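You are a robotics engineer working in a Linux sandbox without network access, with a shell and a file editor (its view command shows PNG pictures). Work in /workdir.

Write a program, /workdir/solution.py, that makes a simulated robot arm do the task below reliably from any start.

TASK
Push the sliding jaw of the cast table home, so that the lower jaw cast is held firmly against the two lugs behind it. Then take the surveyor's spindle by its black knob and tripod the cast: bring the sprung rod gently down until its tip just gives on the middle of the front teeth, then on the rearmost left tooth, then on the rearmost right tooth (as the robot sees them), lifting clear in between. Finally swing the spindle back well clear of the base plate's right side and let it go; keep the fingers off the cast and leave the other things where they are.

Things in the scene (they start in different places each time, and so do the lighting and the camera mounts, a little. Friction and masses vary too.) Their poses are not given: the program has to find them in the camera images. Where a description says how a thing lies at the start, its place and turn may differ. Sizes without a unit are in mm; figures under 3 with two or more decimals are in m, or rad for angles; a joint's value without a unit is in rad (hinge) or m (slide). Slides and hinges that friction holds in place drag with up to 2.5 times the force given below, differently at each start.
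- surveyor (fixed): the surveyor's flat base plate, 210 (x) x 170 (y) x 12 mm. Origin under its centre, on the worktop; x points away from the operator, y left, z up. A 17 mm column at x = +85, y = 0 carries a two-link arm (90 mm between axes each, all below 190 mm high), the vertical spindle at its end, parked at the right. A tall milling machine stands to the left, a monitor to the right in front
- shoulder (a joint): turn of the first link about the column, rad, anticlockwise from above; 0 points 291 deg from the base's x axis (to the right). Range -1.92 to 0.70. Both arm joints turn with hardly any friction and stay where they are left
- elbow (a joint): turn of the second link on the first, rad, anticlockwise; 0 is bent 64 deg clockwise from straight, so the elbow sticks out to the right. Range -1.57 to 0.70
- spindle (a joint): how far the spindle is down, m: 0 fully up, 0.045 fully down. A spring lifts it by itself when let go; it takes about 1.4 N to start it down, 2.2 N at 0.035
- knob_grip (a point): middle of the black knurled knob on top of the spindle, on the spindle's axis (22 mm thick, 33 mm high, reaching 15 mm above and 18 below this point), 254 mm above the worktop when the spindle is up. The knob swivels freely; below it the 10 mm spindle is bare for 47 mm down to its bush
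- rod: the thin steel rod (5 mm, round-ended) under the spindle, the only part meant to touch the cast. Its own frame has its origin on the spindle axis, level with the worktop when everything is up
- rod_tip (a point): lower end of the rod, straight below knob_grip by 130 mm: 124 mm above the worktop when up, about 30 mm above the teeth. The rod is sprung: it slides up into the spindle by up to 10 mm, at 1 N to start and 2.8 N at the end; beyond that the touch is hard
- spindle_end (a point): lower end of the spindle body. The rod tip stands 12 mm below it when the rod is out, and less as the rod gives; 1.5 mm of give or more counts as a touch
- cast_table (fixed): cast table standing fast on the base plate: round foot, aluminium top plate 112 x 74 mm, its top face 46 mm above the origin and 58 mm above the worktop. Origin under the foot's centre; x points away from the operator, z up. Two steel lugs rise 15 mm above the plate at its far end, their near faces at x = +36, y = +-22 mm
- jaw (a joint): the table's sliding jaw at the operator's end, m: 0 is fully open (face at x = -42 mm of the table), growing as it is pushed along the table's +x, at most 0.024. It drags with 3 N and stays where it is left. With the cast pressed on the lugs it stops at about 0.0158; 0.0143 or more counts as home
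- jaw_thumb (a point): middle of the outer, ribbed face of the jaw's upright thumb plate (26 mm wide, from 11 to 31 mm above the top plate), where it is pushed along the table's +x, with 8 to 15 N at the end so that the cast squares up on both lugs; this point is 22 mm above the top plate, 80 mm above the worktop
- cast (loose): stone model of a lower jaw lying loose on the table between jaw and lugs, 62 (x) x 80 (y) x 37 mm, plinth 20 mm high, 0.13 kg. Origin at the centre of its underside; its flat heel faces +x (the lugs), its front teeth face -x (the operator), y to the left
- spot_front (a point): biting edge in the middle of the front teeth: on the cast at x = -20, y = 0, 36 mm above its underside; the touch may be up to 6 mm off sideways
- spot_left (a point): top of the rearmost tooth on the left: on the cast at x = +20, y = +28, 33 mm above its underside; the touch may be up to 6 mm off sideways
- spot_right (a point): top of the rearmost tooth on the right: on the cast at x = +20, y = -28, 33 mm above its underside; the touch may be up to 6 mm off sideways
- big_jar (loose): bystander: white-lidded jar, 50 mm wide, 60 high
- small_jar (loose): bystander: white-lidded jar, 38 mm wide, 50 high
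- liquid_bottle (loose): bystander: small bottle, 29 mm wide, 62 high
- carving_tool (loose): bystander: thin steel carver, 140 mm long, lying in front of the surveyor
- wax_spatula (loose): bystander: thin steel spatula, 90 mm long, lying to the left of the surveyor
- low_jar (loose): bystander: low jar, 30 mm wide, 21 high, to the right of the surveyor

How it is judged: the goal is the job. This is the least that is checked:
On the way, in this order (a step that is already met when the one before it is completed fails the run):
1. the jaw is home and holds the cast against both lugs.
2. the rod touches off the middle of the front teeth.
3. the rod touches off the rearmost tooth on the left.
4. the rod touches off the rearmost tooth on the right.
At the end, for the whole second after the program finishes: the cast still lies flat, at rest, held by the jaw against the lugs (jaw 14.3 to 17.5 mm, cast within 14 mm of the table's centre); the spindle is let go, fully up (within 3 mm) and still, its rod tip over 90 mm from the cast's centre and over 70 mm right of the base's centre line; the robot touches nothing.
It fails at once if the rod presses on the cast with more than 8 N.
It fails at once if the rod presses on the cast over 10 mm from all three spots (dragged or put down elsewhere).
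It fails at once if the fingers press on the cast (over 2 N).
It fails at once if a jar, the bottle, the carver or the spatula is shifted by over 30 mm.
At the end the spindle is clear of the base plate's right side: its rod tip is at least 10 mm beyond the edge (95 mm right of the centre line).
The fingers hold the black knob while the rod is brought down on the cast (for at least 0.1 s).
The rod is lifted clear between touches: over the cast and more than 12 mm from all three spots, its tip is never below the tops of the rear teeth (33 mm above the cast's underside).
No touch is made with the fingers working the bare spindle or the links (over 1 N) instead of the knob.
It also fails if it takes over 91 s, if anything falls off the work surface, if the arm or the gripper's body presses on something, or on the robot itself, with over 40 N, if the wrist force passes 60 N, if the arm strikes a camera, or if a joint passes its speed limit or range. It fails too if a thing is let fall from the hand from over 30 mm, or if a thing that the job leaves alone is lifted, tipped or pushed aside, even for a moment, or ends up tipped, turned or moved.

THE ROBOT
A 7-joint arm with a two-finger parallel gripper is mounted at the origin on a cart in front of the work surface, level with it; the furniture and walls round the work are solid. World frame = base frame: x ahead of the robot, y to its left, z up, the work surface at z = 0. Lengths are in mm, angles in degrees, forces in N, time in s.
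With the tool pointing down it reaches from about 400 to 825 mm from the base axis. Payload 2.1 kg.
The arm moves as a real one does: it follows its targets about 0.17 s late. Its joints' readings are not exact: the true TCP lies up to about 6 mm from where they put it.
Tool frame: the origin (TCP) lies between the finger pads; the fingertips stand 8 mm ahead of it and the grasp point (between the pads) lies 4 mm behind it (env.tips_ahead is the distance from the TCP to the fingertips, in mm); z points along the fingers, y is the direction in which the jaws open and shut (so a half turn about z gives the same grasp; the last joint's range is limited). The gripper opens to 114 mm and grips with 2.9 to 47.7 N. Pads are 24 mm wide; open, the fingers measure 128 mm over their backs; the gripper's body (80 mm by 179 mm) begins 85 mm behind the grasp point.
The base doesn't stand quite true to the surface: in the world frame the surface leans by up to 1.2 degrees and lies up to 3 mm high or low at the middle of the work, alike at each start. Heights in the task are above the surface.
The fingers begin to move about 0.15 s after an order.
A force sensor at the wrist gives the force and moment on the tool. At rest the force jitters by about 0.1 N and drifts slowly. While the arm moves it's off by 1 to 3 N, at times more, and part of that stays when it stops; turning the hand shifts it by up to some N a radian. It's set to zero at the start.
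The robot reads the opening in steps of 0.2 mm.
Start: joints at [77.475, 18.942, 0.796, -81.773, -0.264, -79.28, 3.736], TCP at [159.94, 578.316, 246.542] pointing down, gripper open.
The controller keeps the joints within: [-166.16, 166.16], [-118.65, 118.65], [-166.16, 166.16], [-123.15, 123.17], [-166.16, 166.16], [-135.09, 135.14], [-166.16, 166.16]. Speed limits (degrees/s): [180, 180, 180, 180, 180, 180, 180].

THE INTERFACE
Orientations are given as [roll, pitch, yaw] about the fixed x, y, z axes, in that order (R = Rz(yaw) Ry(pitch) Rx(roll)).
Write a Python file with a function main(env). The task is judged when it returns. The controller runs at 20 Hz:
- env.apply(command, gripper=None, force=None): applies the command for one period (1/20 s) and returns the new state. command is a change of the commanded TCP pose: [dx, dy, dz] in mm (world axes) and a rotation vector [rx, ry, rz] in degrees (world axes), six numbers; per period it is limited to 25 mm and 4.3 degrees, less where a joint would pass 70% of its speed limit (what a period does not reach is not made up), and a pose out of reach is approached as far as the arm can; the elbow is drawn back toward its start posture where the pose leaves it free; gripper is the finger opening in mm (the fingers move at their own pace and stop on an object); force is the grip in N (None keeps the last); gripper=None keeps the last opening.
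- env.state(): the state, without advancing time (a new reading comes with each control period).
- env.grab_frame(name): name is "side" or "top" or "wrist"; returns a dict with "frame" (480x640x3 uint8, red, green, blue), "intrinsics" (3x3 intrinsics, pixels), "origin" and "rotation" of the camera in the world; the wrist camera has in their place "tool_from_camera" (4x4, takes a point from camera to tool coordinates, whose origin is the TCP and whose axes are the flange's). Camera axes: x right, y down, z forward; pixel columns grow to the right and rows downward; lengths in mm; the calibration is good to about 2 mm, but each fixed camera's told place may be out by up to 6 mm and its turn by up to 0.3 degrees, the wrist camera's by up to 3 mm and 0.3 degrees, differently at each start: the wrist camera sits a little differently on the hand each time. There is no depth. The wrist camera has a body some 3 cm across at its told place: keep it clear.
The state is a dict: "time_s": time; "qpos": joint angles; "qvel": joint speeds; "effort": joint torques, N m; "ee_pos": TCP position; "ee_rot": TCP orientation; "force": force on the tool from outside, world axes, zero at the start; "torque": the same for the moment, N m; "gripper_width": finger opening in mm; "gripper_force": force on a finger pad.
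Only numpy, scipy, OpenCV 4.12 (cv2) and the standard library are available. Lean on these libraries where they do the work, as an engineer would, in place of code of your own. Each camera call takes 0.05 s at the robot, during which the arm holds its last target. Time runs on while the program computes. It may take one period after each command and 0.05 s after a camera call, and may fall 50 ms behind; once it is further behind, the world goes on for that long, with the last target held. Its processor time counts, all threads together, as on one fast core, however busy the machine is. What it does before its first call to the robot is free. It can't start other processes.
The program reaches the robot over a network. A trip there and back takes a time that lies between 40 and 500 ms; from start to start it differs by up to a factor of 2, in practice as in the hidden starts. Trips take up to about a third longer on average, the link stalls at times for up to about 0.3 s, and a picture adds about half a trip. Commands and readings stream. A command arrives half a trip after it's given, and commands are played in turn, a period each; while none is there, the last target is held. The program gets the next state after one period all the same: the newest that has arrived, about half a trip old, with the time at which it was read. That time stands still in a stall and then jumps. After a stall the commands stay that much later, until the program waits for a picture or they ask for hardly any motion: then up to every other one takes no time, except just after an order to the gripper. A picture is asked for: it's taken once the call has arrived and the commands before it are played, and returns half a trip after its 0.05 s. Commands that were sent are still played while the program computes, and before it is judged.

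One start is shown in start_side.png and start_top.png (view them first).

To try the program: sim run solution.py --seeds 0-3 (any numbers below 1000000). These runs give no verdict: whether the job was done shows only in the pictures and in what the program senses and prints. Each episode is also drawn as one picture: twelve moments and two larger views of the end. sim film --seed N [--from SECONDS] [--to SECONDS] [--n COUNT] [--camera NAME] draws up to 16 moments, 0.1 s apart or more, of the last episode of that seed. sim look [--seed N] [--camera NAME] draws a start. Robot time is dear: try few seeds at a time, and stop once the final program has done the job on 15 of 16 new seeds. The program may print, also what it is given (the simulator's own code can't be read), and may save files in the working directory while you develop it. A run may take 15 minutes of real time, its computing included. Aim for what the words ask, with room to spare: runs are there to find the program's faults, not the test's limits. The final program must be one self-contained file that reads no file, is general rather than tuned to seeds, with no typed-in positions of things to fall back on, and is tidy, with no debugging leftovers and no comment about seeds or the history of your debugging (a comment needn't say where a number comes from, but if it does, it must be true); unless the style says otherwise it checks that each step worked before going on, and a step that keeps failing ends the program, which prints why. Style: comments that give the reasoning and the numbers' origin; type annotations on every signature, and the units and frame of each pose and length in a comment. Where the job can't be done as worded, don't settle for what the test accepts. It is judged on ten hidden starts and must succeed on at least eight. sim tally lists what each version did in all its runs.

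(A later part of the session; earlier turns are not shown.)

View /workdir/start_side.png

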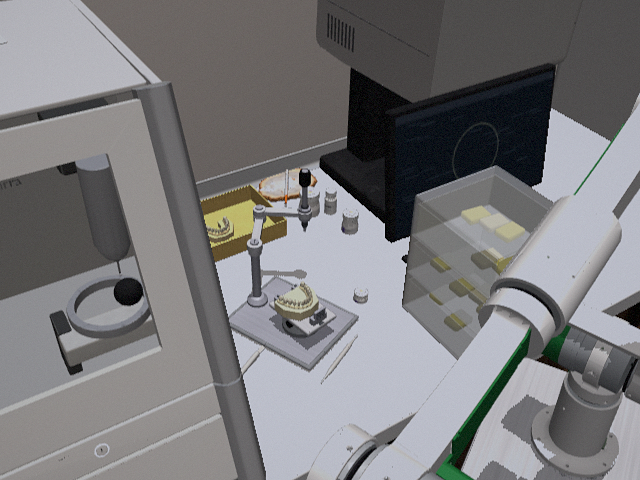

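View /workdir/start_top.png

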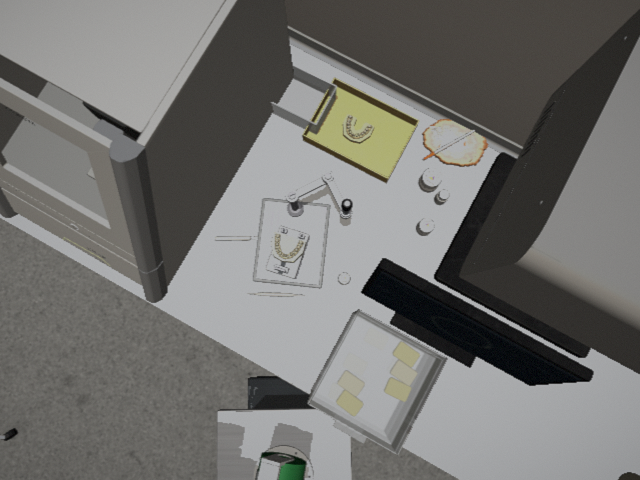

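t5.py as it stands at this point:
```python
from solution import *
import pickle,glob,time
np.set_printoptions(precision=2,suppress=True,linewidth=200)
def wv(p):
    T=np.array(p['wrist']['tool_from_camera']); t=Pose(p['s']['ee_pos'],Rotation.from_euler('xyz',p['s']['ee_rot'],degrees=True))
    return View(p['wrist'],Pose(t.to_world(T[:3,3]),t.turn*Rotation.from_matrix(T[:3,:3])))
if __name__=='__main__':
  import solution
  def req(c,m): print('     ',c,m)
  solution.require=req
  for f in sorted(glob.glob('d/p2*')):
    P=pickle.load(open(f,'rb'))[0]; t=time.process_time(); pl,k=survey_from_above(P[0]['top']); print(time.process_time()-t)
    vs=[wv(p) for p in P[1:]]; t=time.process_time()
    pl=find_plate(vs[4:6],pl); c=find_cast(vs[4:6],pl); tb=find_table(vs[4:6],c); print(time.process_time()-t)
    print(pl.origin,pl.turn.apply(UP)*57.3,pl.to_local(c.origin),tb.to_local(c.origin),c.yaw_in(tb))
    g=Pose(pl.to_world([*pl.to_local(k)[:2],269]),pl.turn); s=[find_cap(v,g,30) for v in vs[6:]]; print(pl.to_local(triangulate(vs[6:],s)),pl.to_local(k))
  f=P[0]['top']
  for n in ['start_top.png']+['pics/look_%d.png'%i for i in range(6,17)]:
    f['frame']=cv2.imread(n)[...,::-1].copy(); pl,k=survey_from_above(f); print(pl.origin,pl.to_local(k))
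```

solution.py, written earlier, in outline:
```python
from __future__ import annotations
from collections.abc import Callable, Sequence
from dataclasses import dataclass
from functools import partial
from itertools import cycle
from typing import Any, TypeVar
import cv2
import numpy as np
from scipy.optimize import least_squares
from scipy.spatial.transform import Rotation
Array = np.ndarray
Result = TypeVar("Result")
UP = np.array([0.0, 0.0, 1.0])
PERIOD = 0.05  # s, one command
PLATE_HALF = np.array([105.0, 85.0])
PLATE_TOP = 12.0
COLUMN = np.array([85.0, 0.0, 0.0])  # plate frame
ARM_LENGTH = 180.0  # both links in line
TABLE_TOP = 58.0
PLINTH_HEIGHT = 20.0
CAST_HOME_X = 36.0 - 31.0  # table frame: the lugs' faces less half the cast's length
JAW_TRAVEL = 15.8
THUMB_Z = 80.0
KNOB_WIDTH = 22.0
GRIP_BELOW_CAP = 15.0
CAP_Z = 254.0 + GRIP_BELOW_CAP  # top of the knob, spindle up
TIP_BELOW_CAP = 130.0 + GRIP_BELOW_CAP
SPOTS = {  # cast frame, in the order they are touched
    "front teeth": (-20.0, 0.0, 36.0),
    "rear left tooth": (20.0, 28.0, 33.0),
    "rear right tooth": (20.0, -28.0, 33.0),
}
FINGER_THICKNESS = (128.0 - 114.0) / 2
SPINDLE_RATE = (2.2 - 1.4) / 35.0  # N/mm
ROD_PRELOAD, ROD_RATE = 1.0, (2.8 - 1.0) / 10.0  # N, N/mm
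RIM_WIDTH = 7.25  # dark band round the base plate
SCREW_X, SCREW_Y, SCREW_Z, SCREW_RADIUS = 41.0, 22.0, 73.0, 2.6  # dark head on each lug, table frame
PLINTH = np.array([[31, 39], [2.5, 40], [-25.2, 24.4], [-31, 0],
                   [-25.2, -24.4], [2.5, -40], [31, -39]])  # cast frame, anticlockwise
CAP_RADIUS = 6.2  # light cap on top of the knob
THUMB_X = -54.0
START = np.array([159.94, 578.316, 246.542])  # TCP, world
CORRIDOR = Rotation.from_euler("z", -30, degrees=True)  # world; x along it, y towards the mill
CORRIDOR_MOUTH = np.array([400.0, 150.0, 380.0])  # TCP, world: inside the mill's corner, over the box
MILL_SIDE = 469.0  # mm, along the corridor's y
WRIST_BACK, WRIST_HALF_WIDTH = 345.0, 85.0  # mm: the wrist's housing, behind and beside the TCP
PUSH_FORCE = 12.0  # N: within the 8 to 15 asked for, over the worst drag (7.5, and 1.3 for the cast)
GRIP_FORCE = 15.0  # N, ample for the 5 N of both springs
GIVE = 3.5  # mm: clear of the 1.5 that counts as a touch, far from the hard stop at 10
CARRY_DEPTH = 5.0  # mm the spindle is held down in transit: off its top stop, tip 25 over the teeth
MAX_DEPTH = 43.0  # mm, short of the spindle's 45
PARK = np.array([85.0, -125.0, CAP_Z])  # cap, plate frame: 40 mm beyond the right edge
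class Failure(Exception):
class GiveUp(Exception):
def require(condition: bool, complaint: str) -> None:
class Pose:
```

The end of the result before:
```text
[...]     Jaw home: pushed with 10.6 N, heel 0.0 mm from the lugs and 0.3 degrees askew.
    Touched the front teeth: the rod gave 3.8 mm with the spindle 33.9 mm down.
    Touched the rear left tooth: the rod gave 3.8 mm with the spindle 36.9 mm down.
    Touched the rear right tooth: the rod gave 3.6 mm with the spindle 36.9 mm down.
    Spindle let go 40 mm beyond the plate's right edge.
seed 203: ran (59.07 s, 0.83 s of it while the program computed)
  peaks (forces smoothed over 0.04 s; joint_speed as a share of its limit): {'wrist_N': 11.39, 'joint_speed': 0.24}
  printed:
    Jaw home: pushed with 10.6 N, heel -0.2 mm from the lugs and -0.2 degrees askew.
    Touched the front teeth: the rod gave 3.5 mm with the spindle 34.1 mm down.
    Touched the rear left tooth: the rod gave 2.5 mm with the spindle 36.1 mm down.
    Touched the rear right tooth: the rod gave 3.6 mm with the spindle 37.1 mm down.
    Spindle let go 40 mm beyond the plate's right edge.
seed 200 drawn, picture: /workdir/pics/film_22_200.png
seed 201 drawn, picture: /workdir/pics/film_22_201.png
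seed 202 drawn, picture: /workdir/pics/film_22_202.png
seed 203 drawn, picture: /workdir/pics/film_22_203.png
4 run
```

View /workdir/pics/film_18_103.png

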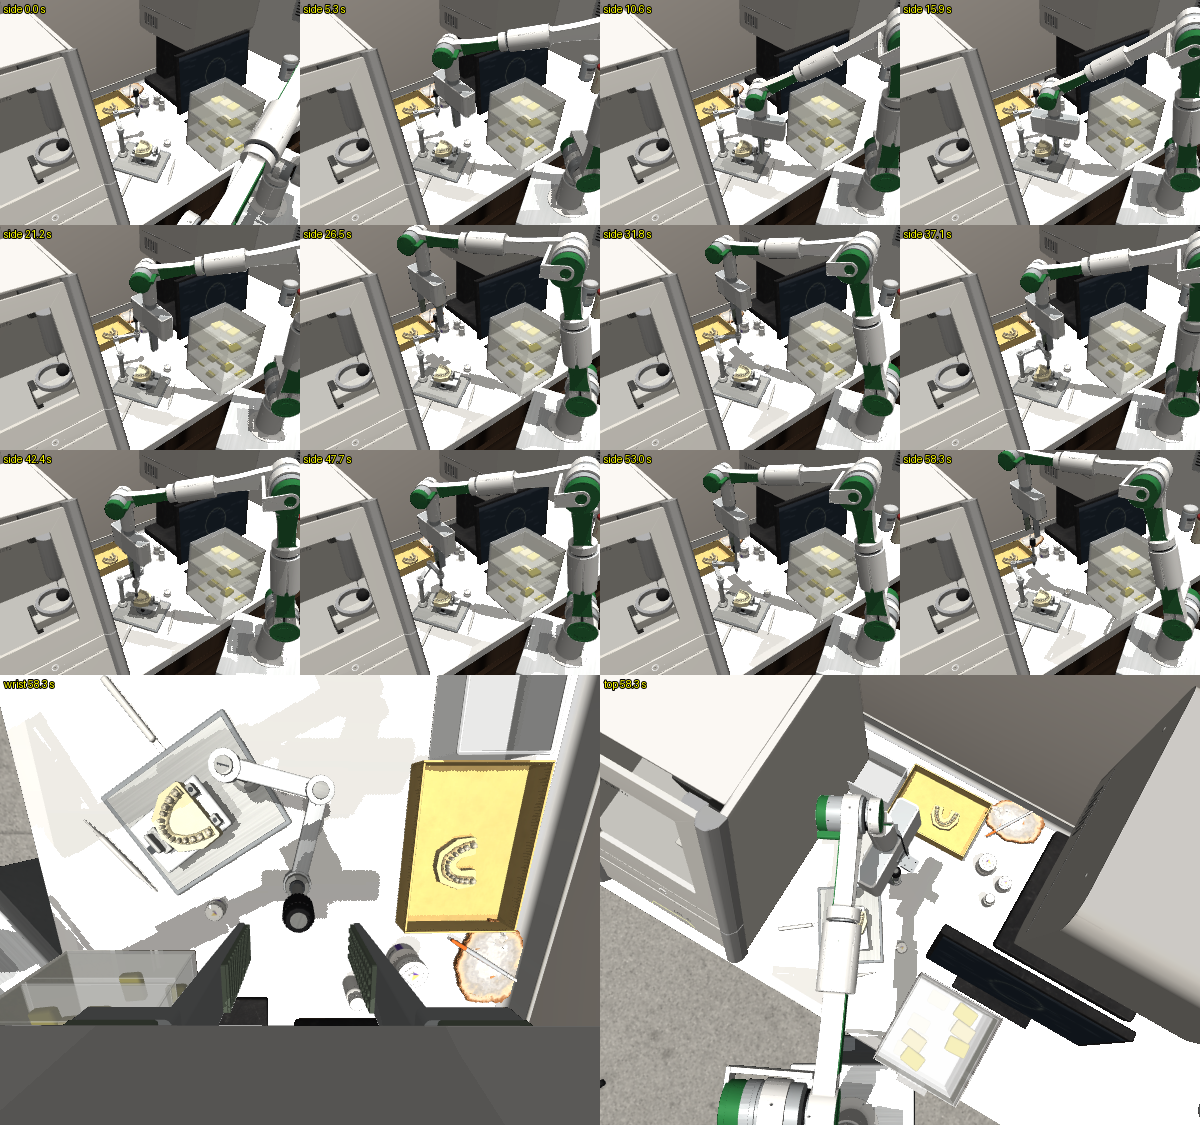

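```bash
cd /workdir; sim run solution.py --seeds 204-209 | grep -v drawn
```

```text
seed 204: ran (57.67 s, 1.02 s of it while the program computed)
  peaks (forces smoothed over 0.04 s; joint_speed as a share of its limit): {'wrist_N': 10.53, 'joint_speed': 0.19}
  printed:
    Jaw home: pushed with 10.5 N, heel -0.4 mm from the lugs and 0.7 degrees askew.
    Touched the front teeth: the rod gave 3.4 mm with the spindle 34.3 mm down.
    Touched the rear left tooth: the rod gave 3.6 mm with the spindle 37.3 mm down.
    Touched the rear right tooth: the rod gave 3.5 mm with the spindle 37.3 mm down.
    Spindle let go 40 mm beyond the plate's right edge.
seed 205: ran (55.84 s, 0.79 s of it while the program computed)
  peaks (forces smoothed over 0.04 s; joint_speed as a share of its limit): {'wrist_N': 10.84, 'joint_speed': 0.17}
  printed:
    Jaw home: pushed with 10.5 N, heel -0.7 mm from the lugs and -0.4 degrees askew.
    Touched the front teeth: the rod gave 2.9 mm with the spindle 33.7 mm down.
    Touched the rear left tooth: the rod gave 2.9 mm with the spindle 36.7 mm down.
    Touched the rear right tooth: the rod gave 3.0 mm with the spindle 36.7 mm down.
    Spindle let go 40 mm beyond the plate's right edge.
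seed 206: ran (58.05 s, 0.72 s of it while the program computed)
  peaks (forces smoothed over 0.04 s; joint_speed as a share of its limit): {'wrist_N': 10.95, 'joint_speed': 0.29}
  printed:
    Jaw home: pushed with 10.5 N, heel -0.0 mm from the lugs and -0.3 degrees askew.
    Touched the front teeth: the rod gave 4.2 mm with the spindle 35.1 mm down.
    Touched the rear left tooth: the rod gave 4.4 mm with the spindle 38.1 mm down.
    Touched the rear right tooth: the rod gave 4.3 mm with the spindle 38.1 mm down.
    Spindle let go 40 mm beyond the plate's right edge.
seed 207: ran (58.41 s, 0.82 s of it while the program computed)
  peaks (forces smoothed over 0.04 s; joint_speed as a share of its limit): {'wrist_N': 11.13, 'joint_speed': 0.21}
  printed:
    Jaw home: pushed with 10.6 N, heel -0.2 mm from the lugs and -0.3 degrees askew.
    Touched the front teeth: the rod gave 2.5 mm with the spindle 33.0 mm down.
    Touched the rear left tooth: the rod gave 2.7 mm with the spindle 36.0 mm down.
    Touched the rear right tooth: the rod gave 2.6 mm with the spindle 36.0 mm down.
    Spindle let go 40 mm beyond the plate's right edge.
seed 208: ran (60.39 s, 0.88 s of it while the program computed)
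  peaks (forces smoothed over 0.04 s; joint_speed as a share of its limit): {'wrist_N': 11.37, 'joint_speed': 0.24}
  printed:
    Jaw home: pushed with 10.5 N, heel -0.1 mm from the lugs and 0.0 degrees askew.
    Touched the front teeth: the rod gave 4.1 mm with the spindle 33.9 mm down.
    Touched the rear left tooth: the rod gave 4.0 mm with the spindle 36.9 mm down.
    Touched the rear right tooth: the rod gave 4.0 mm with the spindle 36.9 mm down.
    Spindle let go 40 mm beyond the plate's right edge.
seed 209: ran (58.06 s, 0.73 s of it while the program computed)
  peaks (forces smoothed over 0.04 s; joint_speed as a share of its limit): {'wrist_N': 11.46, 'joint_speed': 0.19}
  printed:
    Jaw home: pushed with 10.6 N, heel -0.2 mm from the lugs and -0.1 degrees askew.
    Touched the front teeth: the rod gave 3.2 mm with the spindle 33.9 mm down.
    Touched the rear left tooth: the rod gave 3.1 mm with the spindle 36.9 mm down.
    Touched the rear right tooth: the rod gave 3.0 mm with the spindle 36.9 mm down.
    Spindle let go 40 mm beyond the plate's right edge.
6 run
```

```bash
cd /workdir; sim run solution.py --seeds 210-215 | grep -v drawn; sim tally; python3 - <<'E'
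import cv2,glob,numpy as np
ims=[cv2.resize(cv2.imread(glob.glob(f'pics/film_*_{s}.png')[0])[675:1010,:600],(500,280)) for s in range(200,216)]
cv2.imwrite('a.png',np.vstack([np.hstack(ims[i:i+4]) for i in range(0,16,4)]))
E
```

View /workdir/a.png

```text
seed 210: ran (58.32 s, 0.87 s of it while the program computed)
  peaks (forces smoothed over 0.04 s; joint_speed as a share of its limit): {'wrist_N': 11.04, 'joint_speed': 0.24}
  printed:
    Jaw home: pushed with 10.6 N, heel -0.1 mm from the lugs and 0.4 degrees askew.
    Touched the front teeth: the rod gave 4.1 mm with the spindle 35.5 mm down.
    Touched the rear left tooth: the rod gave 4.1 mm with the spindle 38.5 mm down.
    Touched the rear right tooth: the rod gave 4.3 mm with the spindle 38.5 mm down.
    Spindle let go 40 mm beyond the plate's right edge.
seed 211: ran (57.06 s, 0.64 s of it while the program computed)
  peaks (forces smoothed over 0.04 s; joint_speed as a share of its limit): {'wrist_N': 11.89, 'joint_speed': 0.26}
  printed:
    Jaw home: pushed with 10.5 N, heel -0.2 mm from the lugs and 0.2 degrees askew.
    Touched the front teeth: the rod gave 3.0 mm with the spindle 33.5 mm down.
    Touched the rear left tooth: the rod gave 3.2 mm with the spindle 36.5 mm down.
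    Touched the rear right tooth: the rod gave 3.0 mm with the spindle 36.5 mm down.
    Spindle let go 40 mm beyond the plate's right edge.
seed 212: ran (12.75 s, 0.34 s of it while the program computed)
  peaks (forces smoothed over 0.04 s; joint_speed as a share of its limit): {'wrist_N': 1.2, 'joint_speed': 0.19}
  printed:
    Trying again to measure the cast and its table: only 27% of the base plate's rim was found.
    Stopped: could not measure the cast and its table: only 28% of the base plate's rim was found.
seed 213: ran (57.42 s, 0.65 s of it while the program computed)
  peaks (forces smoothed over 0.04 s; joint_speed as a share of its limit): {'wrist_N': 10.88, 'joint_speed': 0.19}
  printed:
    Jaw home: pushed with 10.6 N, heel -0.0 mm from the lugs and 0.2 degrees askew.
    Touched the front teeth: the rod gave 3.1 mm with the spindle 33.7 mm down.
    Touched the rear left tooth: the rod gave 3.3 mm with the spindle 36.7 mm down.
    Touched the rear right tooth: the rod gave 3.1 mm with the spindle 36.7 mm down.
    Spindle let go 40 mm beyond the plate's right edge.
seed 214: ran (58.28 s, 0.8 s of it while the program computed)
  peaks (forces smoothed over 0.04 s; joint_speed as a share of its limit): {'wrist_N': 11.05, 'joint_speed': 0.19}
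  printed:
    Jaw home: pushed with 10.7 N, heel 0.0 mm from the lugs and -0.0 degrees askew.
    Touched the front teeth: the rod gave 3.7 mm with the spindle 34.1 mm down.
    Touched the rear left tooth: the rod gave 3.8 mm with the spindle 37.1 mm down.
    Touched the rear right tooth: the rod gave 3.6 mm with the spindle 37.1 mm down.
    Spindle let go 40 mm beyond the plate's right edge.
seed 215: ran (57.25 s, 0.56 s of it while the program computed)
  peaks (forces smoothed over 0.04 s; joint_speed as a share of its limit): {'wrist_N': 11.01, 'joint_speed': 0.27}
  printed:
    Jaw home: pushed with 10.5 N, heel -0.1 mm from the lugs and 0.2 degrees askew.
    Touched the front teeth: the rod gave 3.6 mm with the spindle 35.3 mm down.
    Touched the rear left tooth: the rod gave 3.6 mm with the spindle 38.3 mm down.
    Touched the rear right tooth: the rod gave 3.9 mm with the spindle 38.3 mm down.
    Spindle let go 40 mm beyond the plate's right edge.
6 run
version 1, probe0.py: 4 runs, on seeds 0-3; peak wrist force 0 N, highest fall 0 mm, largest shift of a thing to be left alone 0 mm
version 2, probe1.py: 1 runs, on seeds 1; peak wrist force 2 N, highest fall 0 mm, largest shift of a thing to be left alone 0 mm
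version 3, probe2.py: 4 runs, on seeds 5-6,8,11; peak wrist force 2 N, highest fall 0 mm, largest shift of a thing to be left alone 0 mm
version 4, dev.py: 1 runs, on seeds 5; peak wrist force 16 N, highest fall 0 mm, largest shift of a thing to be left alone 0 mm
version 5, dev.py: 4 runs, on seeds 0,7-8,11; peak wrist force 11 N, highest fall 0 mm, largest shift of a thing to be left alone 0 mm
version 6, solution.py: 4 runs, on seeds 100-103; peak wrist force 11 N, highest fall 0 mm, largest shift of a thing to be left alone 0 mm
version 7, solution.py as it stands: 16 runs, on seeds 200-215; peak wrist force 12 N, highest fall 0 mm, largest shift of a thing to be left alone 0 mm
```

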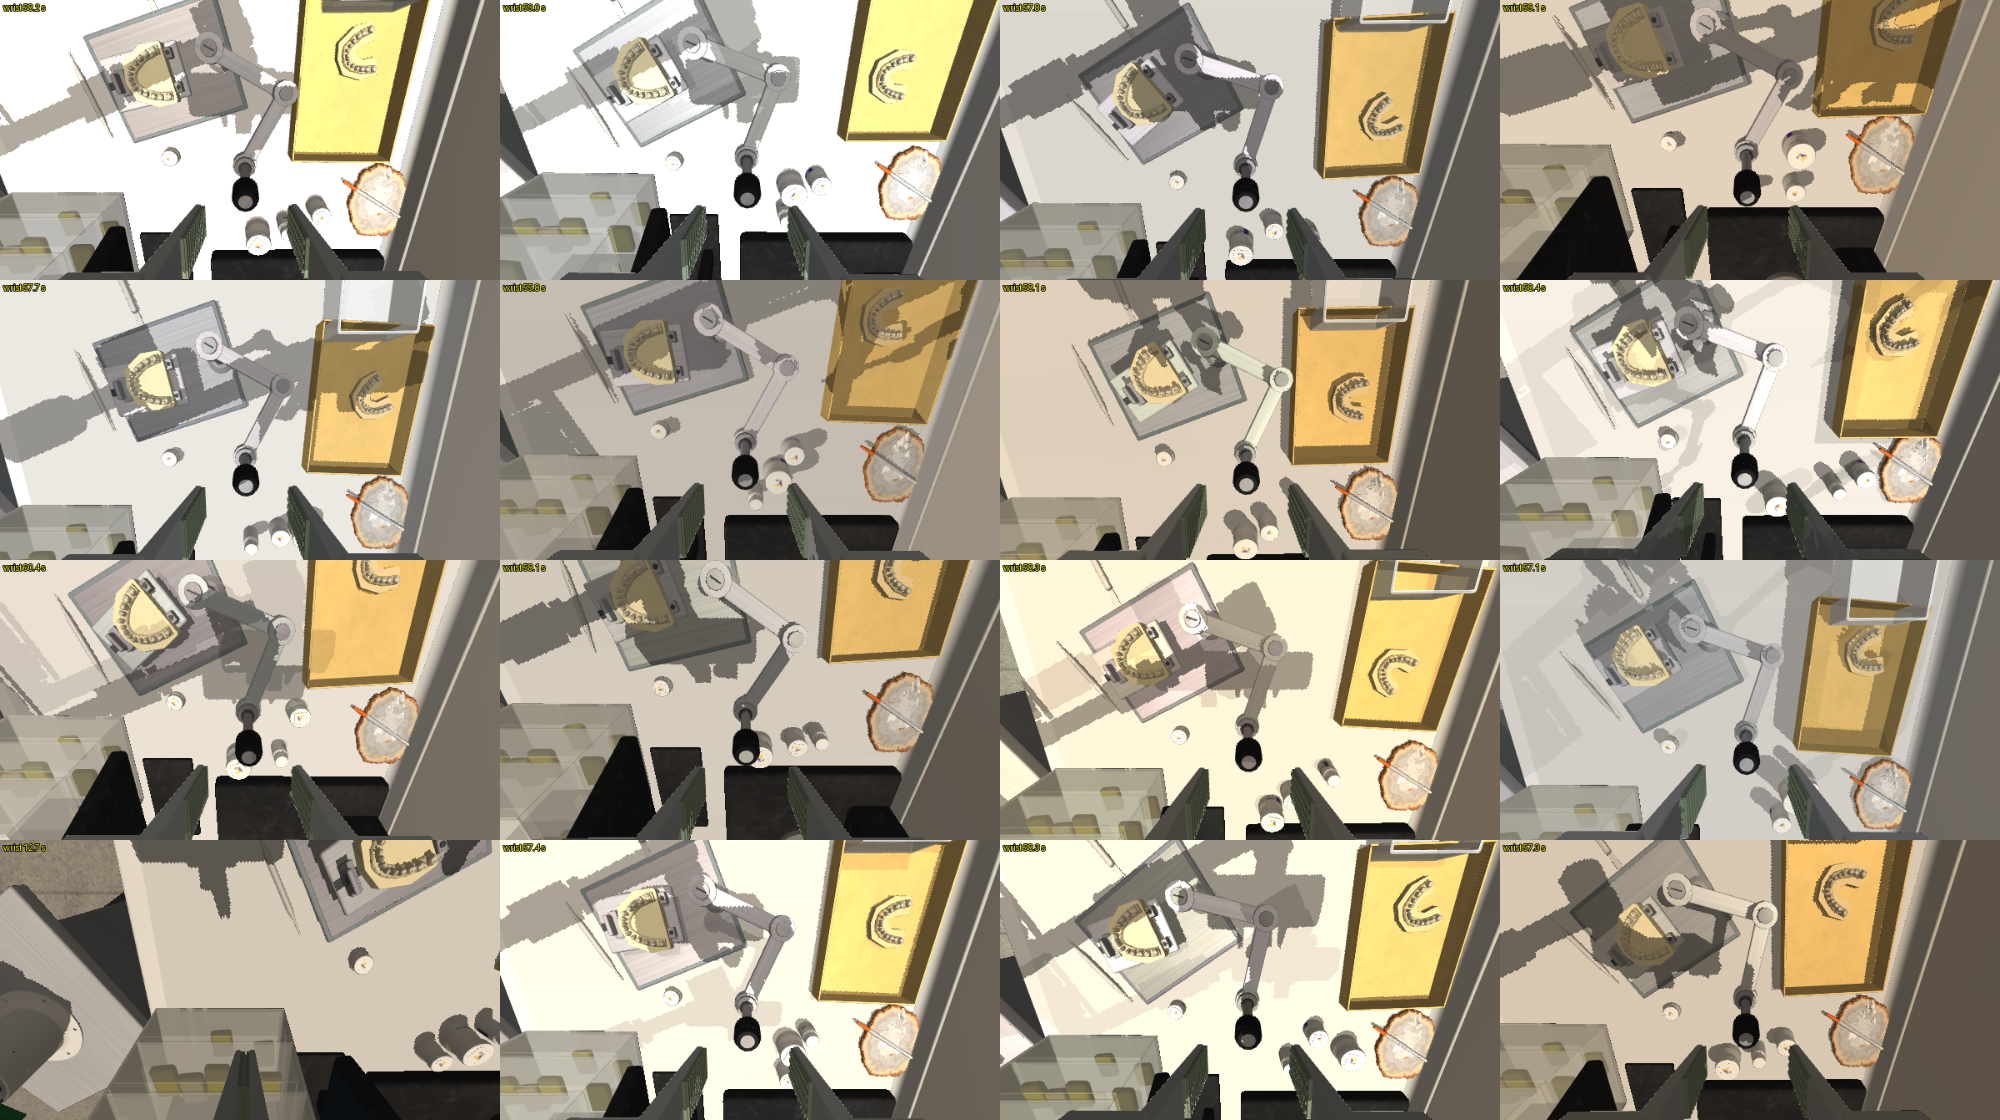

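```bash
cd /workdir; mkdir -p stills; time (for s in $(seq 200 215) $(seq 300 343); do f=$(sim look --seed $s --camera top | awk '{print $2}'); cp $f stills/$s.png; done); cat > st.py <<'E'
from t5 import *
import solution
f=pickle.load(open(sorted(glob.glob('d/p0*'))[0],'rb'))['top']
msgs=[]
solution.require=lambda c,m: msgs.append(m[-5:-1])
tiles=[]
for n in sorted(glob.glob('stills/*')):
    f['frame']=cv2.imread(n)[...,::-1].copy(); msgs.clear(); pl,k=survey_from_above(f)
    print(n,pl.origin,round(pl.yaw_in(WORLD)),pl.to_local(k),msgs)
    v=View(f,Pose(f['origin'],Rotation.from_euler('xyz',f['rotation'],degrees=True))); im=cv2.imread(n)
    cv2.polylines(im,[np.int32(v.project(pl.to_world(rim_outline(0)[0])))],True,(0,0,255)); cv2.circle(im,np.int32(v.project(k)),9,(0,255,0)); cv2.putText(im,n[7:10],(215,165),0,.5,(255,0,0))
    tiles.append(im[150:350,210:410])
cv2.imwrite('a.png',np.vstack([np.hstack(tiles[i:i+10]) for i in range(0,60,10)]))
E
python3 st.py
```

View /workdir/a.png

```text
stills/200.png [538. -44.  -0.] -16 [  80. -125.  269.] ['0.54', '0.72']
stills/201.png [458. -30.   0.] -6 [  52. -128.  269.] ['0.52', '0.76']
stills/202.png [516. -14.   0.] -2 [  54. -129.  269.] ['0.49', '0.72']
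stills/203.png [538. -94.  -0.] -14 [  73. -118.  269.] ['0.52', '0.76']
stills/204.png [558. -18.  -0.] -14 [  51. -109.  269.] ['0.46', '0.76']
stills/205.png [534. -70.  -0.] -14 [  84. -129.  269.] ['0.61', '0.82']
stills/206.png [556. -16.   0.] -10 [  52. -132.  269.] ['0.41', '0.73']
stills/207.png [460. -46.   0.] -4 [  61. -107.  269.] ['0.49', '0.76']
stills/208.png [540. -86.   0.] -6 [  50. -132.  269.] ['0.39', '0.75']
stills/209.png [488. -94.   0.] -18 [  72. -125.  269.] ['0.58', '0.72']
stills/210.png [498.  16.   0.] -4 [  81. -134.  269.] ['0.59', '0.71']
stills/211.png [528.  -8.   0.] -4 [  68. -125.  269.] ['0.31', '0.74']
stills/212.png [350. -84.   0.] -32 [ 69. -76. 269.] ['0.38', '0.45']
stills/213.png [532. -62.   0.] -10 [  53. -115.  269.] ['0.56', '0.73']
stills/214.png [462. -40.   0.] 4 [  73. -128.  269.] ['0.62', '0.72']
stills/215.png [574. -66.   0.] 0 [  75. -138.  269.] ['0.55', '0.57']
stills/300.png [552. -44.  -0.] -14 [  77. -116.  269.] ['0.40', '0.74']
stills/301.png [540. -56.   0.] 4 [  72. -125.  269.] ['0.48', '0.71']
stills/302.png [554. -34.   0.] -6 [  40. -115.  269.] ['0.48', '0.72']
stills/303.png [516. -32.  -0.] -12 [  73. -135.  269.] ['0.57', '0.71']
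stills/304.png [518. -80.   0.] -4 [  52. -119.  269.] ['0.51', '0.72']
stills/305.png [464.  -8.   0.] -6 [  43. -110.  269.] ['0.51', '0.72']
stills/306.png [520.  -4.   0.] 0 [  49. -121.  269.] ['0.48', '0.71']
stills/307.png [506. -16.   0.] 2 [  47. -130.  269.] ['0.54', '0.82']
stills/308.png [536. -66.  -0.] -8 [  60. -123.  269.] ['0.58', '0.76']
stills/309.png [ 538. -124.    0.] -6 [  53. -109.  269.] ['0.40', '0.69']
stills/310.png [460. -16.   0.] -2 [  65. -127.  269.] ['0.59', '0.79']
stills/311.png [614.  64.   0.] 2 [  91. -163.  269.] ['0.30', '0.46']
stills/312.png [502. -66.   0.] -18 [  64. -127.  269.] ['0.54', '0.73']
stills/313.png [482.  14.   0.] -10 [  91. -131.  269.] ['0.41', '0.78']
stills/314.png [492. -72.   0.] -6 [  75. -128.  269.] ['0.52', '0.69']
stills/315.png [540. -74.   0.] -2 [  59. -135.  269.] ['0.62', '0.70']
stills/316.png [ 544. -118.    0.] -6 [  80. -130.  269.] ['0.44', '0.74']
stills/317.png [510. -22.   0.] 0 [  63. -125.  269.] ['0.58', '0.73']
stills/318.png [498.   8.   0.] -18 [  77. -130.  269.] ['0.51', '0.71']
stills/319.png [532.   6.  -0.] -12 [  48. -104.  269.] ['0.42', '0.70']
stills/320.png [ 546. -110.    0.] -2 [  56. -131.  269.] ['0.57', '0.67']
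stills/321.png [456. -14.   0.] -2 [  69. -134.  269.] ['0.48', '0.81']
stills/322.png [484. -28.  -0.] -14 [  72. -122.  269.] ['0.62', '0.74']
stills/323.png [502. -36.   0.] -2 [  60. -118.  269.] ['0.33', '0.71']
stills/324.png [520. -56.   0.] -10 [  62. -119.  269.] ['0.51', '0.75']
stills/325.png [520. -52.   0.] -2 [  55. -124.  269.] ['0.52', '0.72']
stills/326.png [542. -18.   0.] 4 [  72. -122.  269.] ['0.55', '0.68']
stills/327.png [540. -36.  -0.] -16 [  81. -127.  269.] ['0.42', '0.69']
stills/328.png [520. -64.   0.] -4 [  66. -126.  269.] ['0.48', '0.74']
stills/329.png [522.   0.   0.] 4 [  77. -118.  269.] ['0.49', '0.68']
stills/330.png [494.  -4.  -0.] -12 [  69. -130.  269.] ['0.52', '0.77']
stills/331.png [544. -82.  -0.] -12 [  55. -127.  269.] ['0.45', '0.69']
stills/332.png [534. -18.   0.] -4 [  66. -131.  269.] ['0.55', '0.73']
stills/333.png [470. -36.   0.] 0 [  70. -123.  269.] ['0.41', '0.71']
stills/334.png [522. -64.   0.] -10 [  77. -135.  269.] ['0.40', '0.73']
stills/335.png [504. -86.  -0.] -12 [  75. -128.  269.] ['0.45', '0.75']
stills/336.png [534. -42.   0.] -18 [  72. -128.  269.] ['0.42', '0.74']
stills/337.png [526. -12.   0.] 4 [ -18. -117.  269.] ['0.41', '0.64']
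stills/338.png [496. -12.   0.] -6 [  56. -120.  269.] ['0.40', '0.76']
stills/339.png [470. -20.   0.] 0 [  82. -124.  269.] ['0.59', '0.74']
stills/340.png [556. -78.   0.] -4 [  58. -132.  269.] ['0.62', '0.70']
stills/341.png [516. -82.   0.] 4 [  81. -130.  269.] ['0.43', '0.56']
stills/342.png [564. -66.  -0.] -14 [  64. -128.  269.] ['0.46', '0.73']
stills/343.png [462.  32.   0.] -18 [  48. -111.  269.] ['0.46', '0.83']

real	3m28.083s
user	0m2.809s
sys	0m0.891s
```

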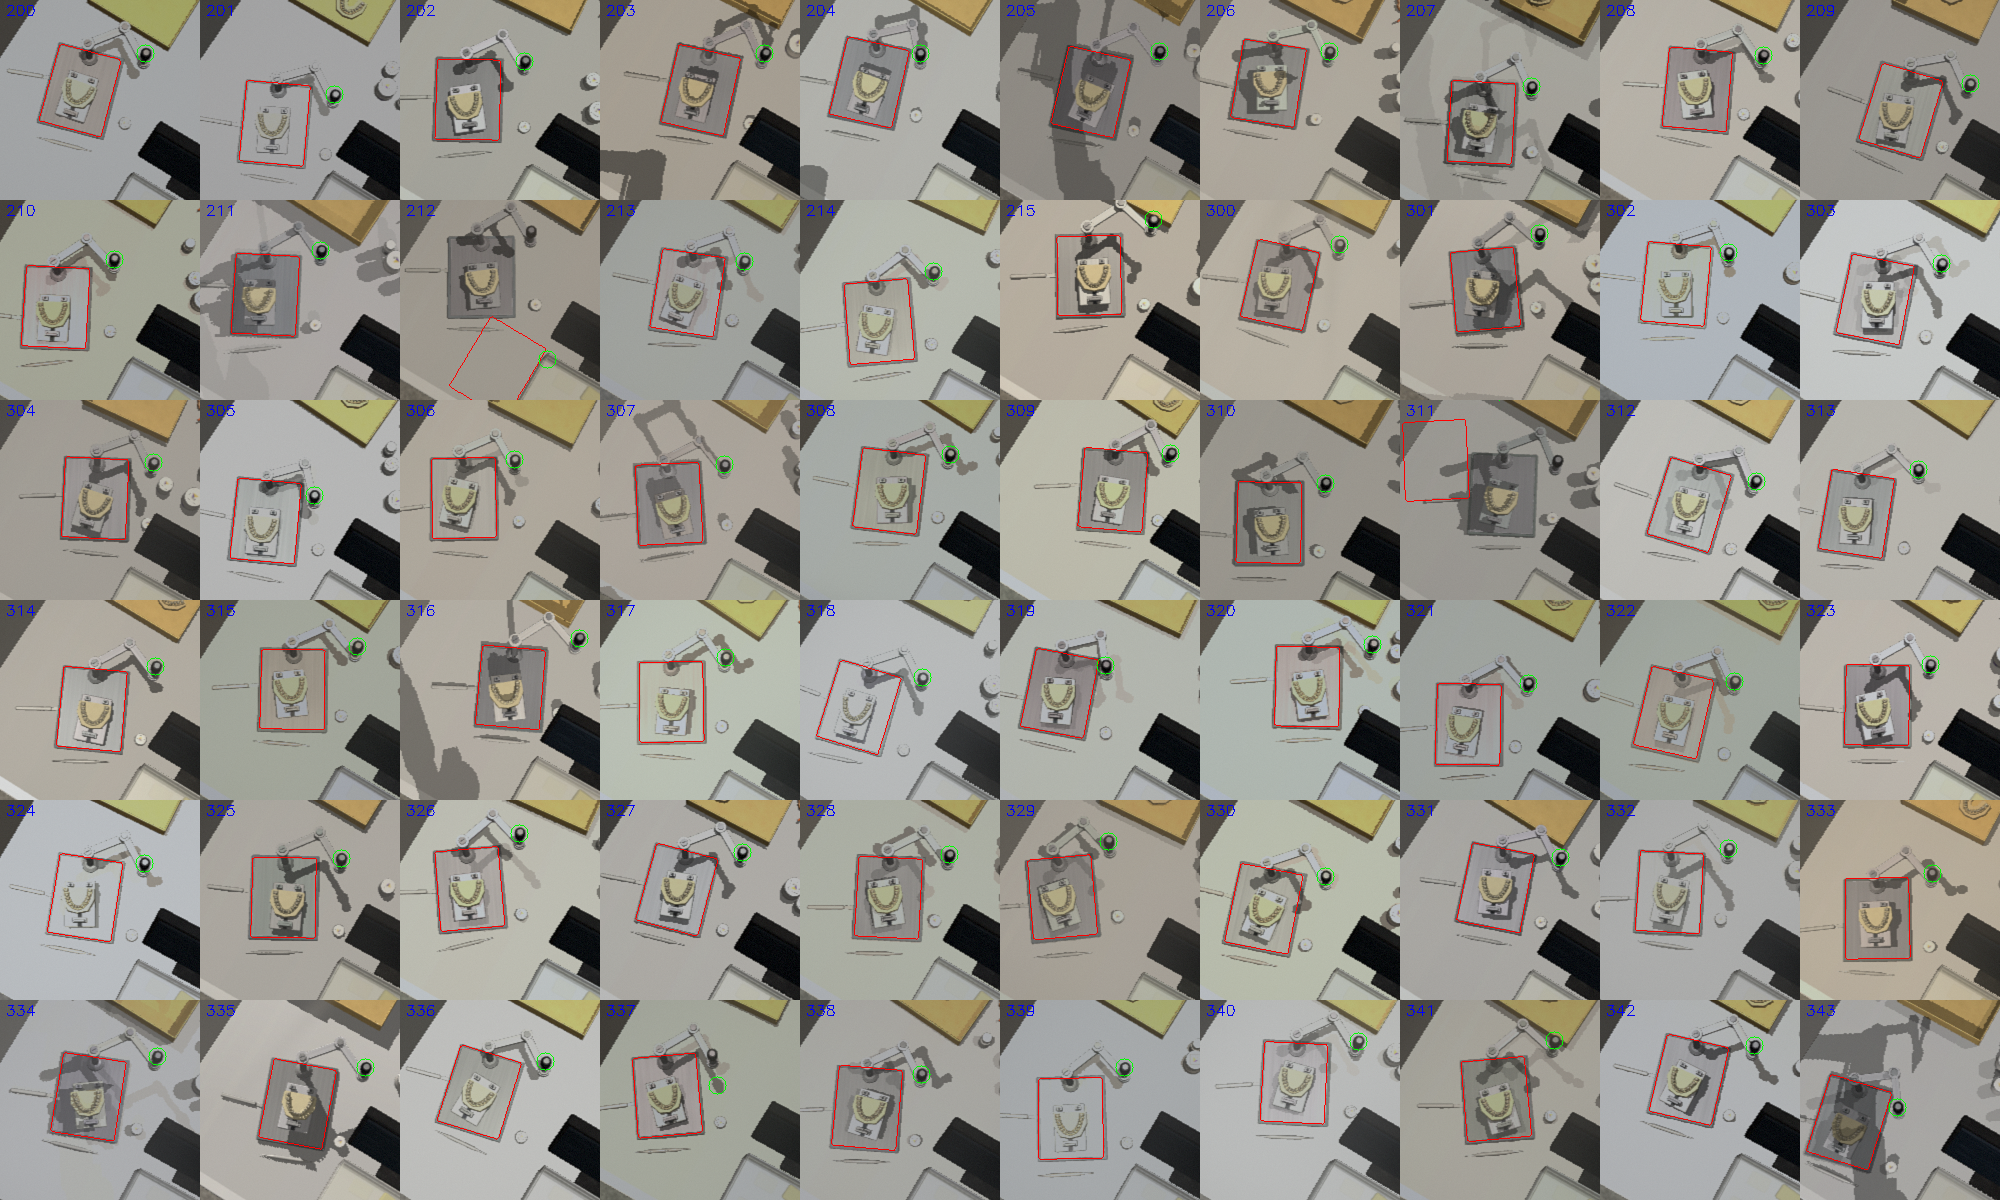

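```bash
cd /workdir; cp solution.py tested_v7.py; cat > st2.py <<'E'
from t5 import *
from scipy.ndimage import uniform_filter
f=pickle.load(open(sorted(glob.glob('d/p0*'))[0],'rb'))['top']
def maps(plan,step,shape,half,yaws,meth):
    g=square_grid(half,step); return np.array([cv2.matchTemplate(plan.astype(np.float32),shape(WORLD.moved((0,0,0),y).to_local(g)).astype(np.float32),meth) for y in yaws])
def top2(S,r):
    i=np.unravel_index(S.argmax(),S.shape); m=S.max(0).copy(); a=m.max(); m[max(0,i[1]-r):i[1]+r,max(0,i[2]-r):i[2]+r]=-9; return i,m.max()/a
def rim2(p):
    o=np.max(np.abs(p[...,:2])-(PLATE_HALF-RIM_WIDTH/2),axis=-1); return np.exp(-.5*(o/3)**2)-.3*np.exp(-.5*(o/10)**2)
R=[]
for n in sorted(glob.glob('stills/*'))+['start_top.png']+['pics/look_%d.png'%i for i in range(6,17)]:
    f['frame']=cv2.imread(n)[...,::-1].copy(); v=View(f,Pose(f['origin'],Rotation.from_euler('xyz',f['rotation'],degrees=True)))
    ce=WORLD.moved((550,0,12)); p=plan_view(v,'light',ce,320,2.); ys=np.arange(-44,45,2.); out=[]
    for lim,sh,me in ((.2,rim_shape,cv2.TM_CCOEFF_NORMED),(.2,rim2,cv2.TM_CCOEFF),(.1,rim2,cv2.TM_CCOEFF),(.1,rim2,cv2.TM_CCOEFF_NORMED)):
        out.append(top2(maps(dark_marks(p,7,lim),2.,sh,120,ys,me),12))
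    i=out[2][0]; pl=ce.moved(((i[2]-100)*2,(i[1]-100)*2,-12),ys[i[0]])
    p=plan_view(v,'light',pl.moved(COLUMN+(0,-90,269)),125,1.)
    for me in (cv2.TM_CCOEFF_NORMED,cv2.TM_CCOEFF): out.append(top2(maps(p,1.,knob_shape,22,[0],me),20))
    print(n[-7:-4],*[f'{tuple(map(int,i))} {r:.2f} |' for i,r in out]); R.append([r for _,r in out])
print(np.max(R,0),np.mean(R,0))
E
python3 st2.py
```

```text
200 (14, 78, 94) 0.63 | (14, 78, 94) 0.64 | (14, 78, 94) 0.71 | (14, 78, 94) 0.74 | (0, 68, 98) 0.88 | (0, 68, 98) 0.51 |
201 (19, 85, 54) 0.67 | (19, 85, 54) 0.67 | (19, 85, 54) 0.70 | (19, 85, 54) 0.73 | (0, 65, 70) 0.68 | (0, 65, 70) 0.71 |
202 (21, 93, 83) 0.65 | (21, 93, 83) 0.67 | (21, 93, 83) 0.69 | (21, 93, 83) 0.71 | (0, 64, 72) 0.85 | (0, 64, 72) 0.40 |
203 (15, 53, 94) 0.66 | (15, 53, 94) 0.60 | (15, 53, 94) 0.64 | (15, 53, 94) 0.65 | (0, 75, 91) 0.78 | (0, 75, 91) 0.42 |
204 (15, 91, 104) 0.78 | (15, 91, 104) 0.72 | (15, 91, 104) 0.75 | (15, 91, 104) 0.78 | (0, 84, 69) 0.83 | (0, 84, 69) 0.32 |
205 (15, 65, 92) 0.54 | (15, 65, 92) 0.57 | (15, 65, 92) 0.62 | (15, 65, 92) 0.63 | (0, 64, 102) 0.66 | (0, 64, 102) 0.24 |
206 (17, 92, 103) 0.84 | (17, 92, 103) 0.82 | (17, 92, 103) 0.85 | (17, 92, 103) 0.87 | (0, 61, 70) 0.70 | (0, 61, 70) 0.51 |
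207 (20, 77, 55) 0.70 | (20, 77, 55) 0.63 | (20, 77, 55) 0.65 | (20, 77, 55) 0.67 | (0, 86, 79) 0.72 | (0, 86, 79) 0.66 |
208 (19, 57, 95) 0.78 | (19, 57, 95) 0.67 | (19, 57, 95) 0.72 | (19, 57, 95) 0.75 | (0, 61, 68) 0.78 | (0, 61, 68) 0.42 |
209 (13, 53, 69) 0.61 | (13, 53, 69) 0.58 | (13, 53, 69) 0.61 | (13, 53, 69) 0.64 | (0, 68, 90) 0.77 | (0, 68, 90) 0.77 |
210 (20, 108, 74) 0.62 | (20, 108, 74) 0.60 | (20, 108, 74) 0.62 | (20, 108, 74) 0.65 | (0, 59, 99) 0.75 | (0, 59, 100) 0.41 |
211 (20, 96, 89) 0.95 | (20, 96, 89) 0.71 | (20, 96, 89) 0.71 | (20, 96, 89) 0.80 | (0, 68, 86) 0.76 | (0, 68, 86) 0.35 |
212 (6, 58, 0) 0.80 | (21, 77, 112) 0.90 | (21, 77, 112) 0.93 | (6, 58, 0) 0.99 | (0, 83, 75) 0.79 | (0, 83, 75) 0.65 |
213 (17, 69, 91) 0.62 | (17, 69, 91) 0.63 | (17, 69, 91) 0.66 | (17, 69, 91) 0.67 | (0, 78, 71) 0.79 | (0, 78, 72) 0.51 |
214 (24, 80, 56) 0.61 | (24, 80, 56) 0.63 | (24, 80, 56) 0.66 | (24, 80, 56) 0.68 | (0, 65, 91) 0.73 | (0, 65, 91) 0.52 |
215 (22, 67, 112) 0.73 | (22, 67, 112) 0.62 | (22, 67, 112) 0.66 | (22, 67, 112) 0.66 | (0, 55, 93) 0.88 | (0, 55, 93) 0.56 |
300 (15, 78, 101) 0.87 | (15, 78, 101) 0.65 | (16, 79, 100) 0.72 | (16, 79, 100) 0.84 | (0, 73, 94) 0.67 | (0, 73, 94) 0.68 |
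301 (24, 72, 95) 0.94 | (24, 72, 95) 0.70 | (24, 72, 94) 0.69 | (24, 72, 94) 0.83 | (0, 68, 92) 0.78 | (0, 68, 92) 0.40 |
302 (19, 83, 102) 0.72 | (19, 83, 102) 0.65 | (19, 83, 102) 0.68 | (19, 83, 102) 0.71 | (0, 78, 58) 0.88 | (0, 78, 58) 0.56 |
303 (16, 84, 83) 0.70 | (16, 84, 83) 0.58 | (16, 84, 83) 0.59 | (16, 84, 83) 0.60 | (0, 58, 91) 0.77 | (0, 58, 91) 0.45 |
304 (20, 60, 84) 0.73 | (20, 60, 84) 0.70 | (20, 60, 84) 0.72 | (20, 60, 84) 0.74 | (0, 74, 70) 0.81 | (0, 74, 70) 0.57 |
305 (19, 96, 57) 0.64 | (19, 96, 57) 0.67 | (19, 96, 57) 0.72 | (19, 96, 57) 0.74 | (0, 83, 61) 0.79 | (0, 83, 61) 0.58 |
306 (22, 98, 85) 0.77 | (22, 98, 85) 0.62 | (22, 98, 85) 0.68 | (22, 98, 85) 0.70 | (0, 72, 67) 0.85 | (0, 73, 66) 0.59 |
307 (23, 92, 78) 0.72 | (23, 92, 78) 0.61 | (23, 92, 78) 0.62 | (23, 92, 78) 0.66 | (0, 63, 65) 0.66 | (0, 63, 65) 0.28 |
308 (18, 67, 93) 0.64 | (18, 67, 93) 0.64 | (18, 67, 93) 0.67 | (18, 67, 93) 0.69 | (0, 70, 78) 0.76 | (0, 70, 78) 0.42 |
309 (19, 38, 94) 0.76 | (19, 38, 93) 0.75 | (19, 38, 93) 0.83 | (19, 39, 93) 0.85 | (0, 84, 73) 0.91 | (0, 84, 73) 0.53 |
310 (21, 92, 55) 0.66 | (21, 92, 55) 0.68 | (21, 92, 55) 0.71 | (21, 92, 55) 0.73 | (0, 66, 83) 0.72 | (0, 66, 83) 0.29 |
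311 (23, 132, 132) 0.93 | (20, 52, 90) 0.86 | (20, 52, 89) 0.97 | (20, 52, 89) 0.97 | (0, 82, 63) 0.76 | (0, 82, 63) 0.46 |
312 (13, 67, 76) 0.64 | (13, 67, 76) 0.63 | (13, 67, 76) 0.65 | (13, 67, 76) 0.66 | (0, 66, 82) 0.69 | (0, 66, 82) 0.71 |
313 (17, 107, 66) 0.76 | (17, 107, 66) 0.70 | (17, 107, 66) 0.74 | (17, 107, 66) 0.76 | (0, 62, 109) 0.73 | (0, 62, 109) 0.37 |
314 (19, 64, 71) 0.71 | (19, 64, 71) 0.69 | (19, 64, 71) 0.72 | (19, 64, 71) 0.74 | (0, 65, 93) 0.88 | (0, 65, 93) 0.74 |
315 (21, 63, 95) 0.61 | (21, 63, 95) 0.61 | (21, 63, 95) 0.65 | (21, 63, 95) 0.69 | (0, 58, 77) 0.78 | (0, 58, 77) 0.54 |
316 (19, 41, 97) 0.83 | (19, 41, 97) 0.76 | (19, 41, 97) 0.71 | (19, 41, 97) 0.71 | (0, 63, 98) 0.78 | (0, 63, 98) 0.26 |
317 (22, 89, 80) 0.64 | (22, 89, 80) 0.63 | (22, 89, 80) 0.67 | (22, 89, 80) 0.69 | (0, 68, 81) 0.84 | (0, 68, 81) 0.64 |
318 (13, 104, 74) 0.69 | (14, 104, 74) 0.64 | (14, 104, 74) 0.67 | (14, 104, 74) 0.69 | (0, 61, 90) 0.85 | (0, 60, 90) 0.65 |
319 (16, 103, 91) 0.81 | (16, 103, 91) 0.76 | (16, 103, 91) 0.83 | (16, 103, 91) 0.86 | (0, 89, 66) 0.75 | (0, 89, 66) 0.39 |
320 (21, 45, 98) 0.61 | (21, 45, 98) 0.60 | (21, 45, 98) 0.66 | (21, 45, 98) 0.66 | (0, 62, 74) 0.94 | (0, 62, 74) 0.48 |
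321 (21, 93, 53) 0.66 | (21, 93, 53) 0.69 | (21, 93, 53) 0.72 | (21, 93, 53) 0.74 | (0, 59, 87) 0.64 | (0, 59, 87) 0.50 |
322 (15, 86, 67) 0.62 | (15, 86, 67) 0.58 | (15, 86, 67) 0.61 | (15, 86, 67) 0.63 | (0, 71, 90) 0.73 | (0, 71, 90) 0.52 |
323 (21, 82, 76) 0.96 | (21, 82, 76) 0.83 | (21, 82, 76) 0.87 | (21, 82, 75) 0.89 | (0, 75, 78) 0.70 | (0, 75, 78) 0.44 |
324 (17, 72, 85) 0.63 | (17, 72, 85) 0.68 | (17, 72, 85) 0.73 | (17, 72, 85) 0.76 | (0, 74, 80) 0.74 | (0, 74, 80) 0.43 |
325 (21, 74, 85) 0.73 | (21, 74, 85) 0.68 | (21, 74, 85) 0.69 | (21, 74, 85) 0.71 | (0, 69, 73) 0.73 | (0, 69, 73) 0.52 |
326 (24, 91, 96) 0.61 | (24, 91, 96) 0.61 | (24, 91, 96) 0.62 | (24, 91, 96) 0.64 | (0, 71, 90) 0.83 | (0, 71, 90) 0.41 |
327 (14, 82, 95) 0.91 | (14, 82, 95) 0.76 | (14, 82, 95) 0.79 | (14, 82, 95) 0.80 | (0, 66, 99) 0.78 | (0, 66, 99) 0.43 |
328 (20, 68, 85) 0.61 | (20, 69, 85) 0.64 | (20, 68, 85) 0.66 | (20, 68, 85) 0.67 | (0, 67, 84) 0.75 | (0, 67, 84) 0.34 |
329 (24, 100, 86) 0.68 | (24, 100, 86) 0.71 | (24, 100, 85) 0.75 | (24, 100, 85) 0.77 | (0, 75, 97) 0.83 | (0, 75, 97) 0.51 |
330 (16, 98, 72) 0.69 | (16, 98, 72) 0.69 | (16, 98, 72) 0.75 | (16, 98, 72) 0.76 | (0, 63, 87) 0.75 | (0, 63, 87) 0.46 |
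331 (16, 59, 97) 0.80 | (16, 59, 97) 0.78 | (16, 59, 97) 0.84 | (16, 59, 97) 0.86 | (0, 66, 73) 0.73 | (0, 66, 73) 0.37 |
332 (20, 91, 92) 0.73 | (20, 91, 92) 0.62 | (20, 91, 92) 0.64 | (20, 91, 92) 0.66 | (0, 62, 84) 0.71 | (0, 62, 84) 0.49 |
333 (22, 82, 60) 0.88 | (22, 82, 60) 0.74 | (22, 82, 61) 0.81 | (22, 82, 61) 0.84 | (0, 70, 86) 0.79 | (0, 70, 86) 0.63 |
334 (17, 68, 86) 0.91 | (17, 68, 86) 0.70 | (17, 68, 86) 0.73 | (17, 68, 86) 0.74 | (0, 58, 95) 0.72 | (0, 58, 95) 0.49 |
335 (16, 57, 77) 0.86 | (16, 57, 77) 0.77 | (16, 57, 77) 0.75 | (16, 58, 76) 0.79 | (0, 65, 93) 0.74 | (0, 65, 93) 0.66 |
336 (13, 79, 92) 0.79 | (13, 79, 92) 0.70 | (13, 79, 92) 0.75 | (13, 79, 92) 0.79 | (0, 65, 90) 0.76 | (0, 65, 90) 0.42 |
337 (24, 94, 88) 0.84 | (24, 94, 88) 0.80 | (24, 94, 88) 0.87 | (24, 94, 88) 0.89 | (0, 76, 0) 0.94 | (0, 83, 65) 0.75 |
338 (19, 94, 73) 0.80 | (19, 94, 73) 0.77 | (19, 94, 73) 0.80 | (19, 94, 73) 0.82 | (0, 73, 74) 0.77 | (0, 73, 74) 0.50 |
339 (22, 90, 60) 0.66 | (22, 90, 60) 0.67 | (22, 90, 61) 0.71 | (22, 90, 61) 0.75 | (0, 69, 98) 0.69 | (0, 69, 98) 0.53 |
340 (20, 61, 103) 0.60 | (20, 60, 103) 0.64 | (20, 60, 103) 0.68 | (20, 61, 103) 0.69 | (0, 63, 76) 0.71 | (0, 63, 76) 0.52 |
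341 (24, 59, 83) 0.84 | (24, 58, 83) 0.79 | (24, 58, 83) 0.84 | (24, 58, 83) 0.85 | (0, 65, 100) 0.95 | (0, 65, 100) 0.75 |
342 (15, 67, 107) 0.76 | (15, 67, 107) 0.71 | (15, 67, 107) 0.75 | (15, 67, 107) 0.77 | (0, 65, 82) 0.74 | (0, 65, 82) 0.47 |
343 (13, 116, 56) 0.74 | (13, 116, 56) 0.66 | (13, 116, 56) 0.66 | (13, 116, 56) 0.70 | (0, 82, 66) 0.75 | (0, 82, 66) 0.29 |
top (18, 77, 91) 0.59 | (18, 77, 91) 0.60 | (18, 77, 91) 0.64 | (18, 77, 91) 0.67 | (0, 78, 81) 0.77 | (0, 78, 81) 0.48 |
k_6 (15, 93, 48) 0.62 | (15, 93, 48) 0.60 | (15, 93, 48) 0.63 | (15, 93, 48) 0.64 | (0, 55, 102) 0.87 | (0, 8, 0) 0.97 |
k_7 (16, 102, 60) 0.71 | (16, 102, 60) 0.69 | (16, 102, 60) 0.75 | (16, 102, 60) 0.77 | (0, 62, 109) 0.66 | (0, 62, 109) 0.41 |
k_8 (16, 69, 100) 0.64 | (17, 69, 100) 0.61 | (16, 69, 100) 0.64 | (16, 69, 100) 0.65 | (0, 63, 104) 0.71 | (0, 63, 104) 0.50 |
k_9 (16, 113, 72) 0.63 | (16, 113, 72) 0.69 | (16, 113, 72) 0.73 | (16, 113, 72) 0.75 | (0, 61, 74) 0.68 | (0, 61, 74) 0.43 |
_10 (23, 53, 86) 0.65 | (23, 53, 86) 0.67 | (23, 53, 86) 0.71 | (23, 53, 86) 0.74 | (0, 62, 73) 0.99 | (0, 62, 73) 0.50 |
_11 (21, 86, 68) 0.69 | (21, 86, 68) 0.69 | (21, 86, 68) 0.72 | (21, 86, 68) 0.74 | (0, 62, 107) 0.87 | (0, 62, 107) 0.44 |
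_12 (15, 72, 91) 0.80 | (15, 72, 91) 0.67 | (15, 72, 90) 0.73 | (15, 72, 90) 0.80 | (0, 62, 93) 0.77 | (0, 62, 93) 0.48 |
_13 (13, 70, 103) 0.74 | (13, 70, 103) 0.64 | (13, 70, 103) 0.66 | (13, 70, 103) 0.68 | (0, 85, 71) 0.86 | (0, 85, 71) 0.37 |
_14 (14, 78, 90) 0.73 | (14, 78, 90) 0.70 | (14, 78, 90) 0.76 | (14, 78, 90) 0.79 | (0, 77, 68) 0.81 | (0, 77, 68) 0.55 |
_15 (16, 108, 77) 0.62 | (16, 108, 77) 0.63 | (16, 108, 77) 0.67 | (16, 108, 77) 0.70 | (0, 66, 79) 0.67 | (0, 66, 79) 0.46 |
_16 (23, 72, 88) 0.62 | (23, 72, 88) 0.61 | (23, 72, 88) 0.62 | (23, 72, 88) 0.64 | (0, 71, 94) 0.79 | (0, 71, 94) 0.34 |
[0.96 0.9  0.97 0.99 0.99 0.97] [0.72 0.68 0.71 0.74 0.78 0.5 ]
```

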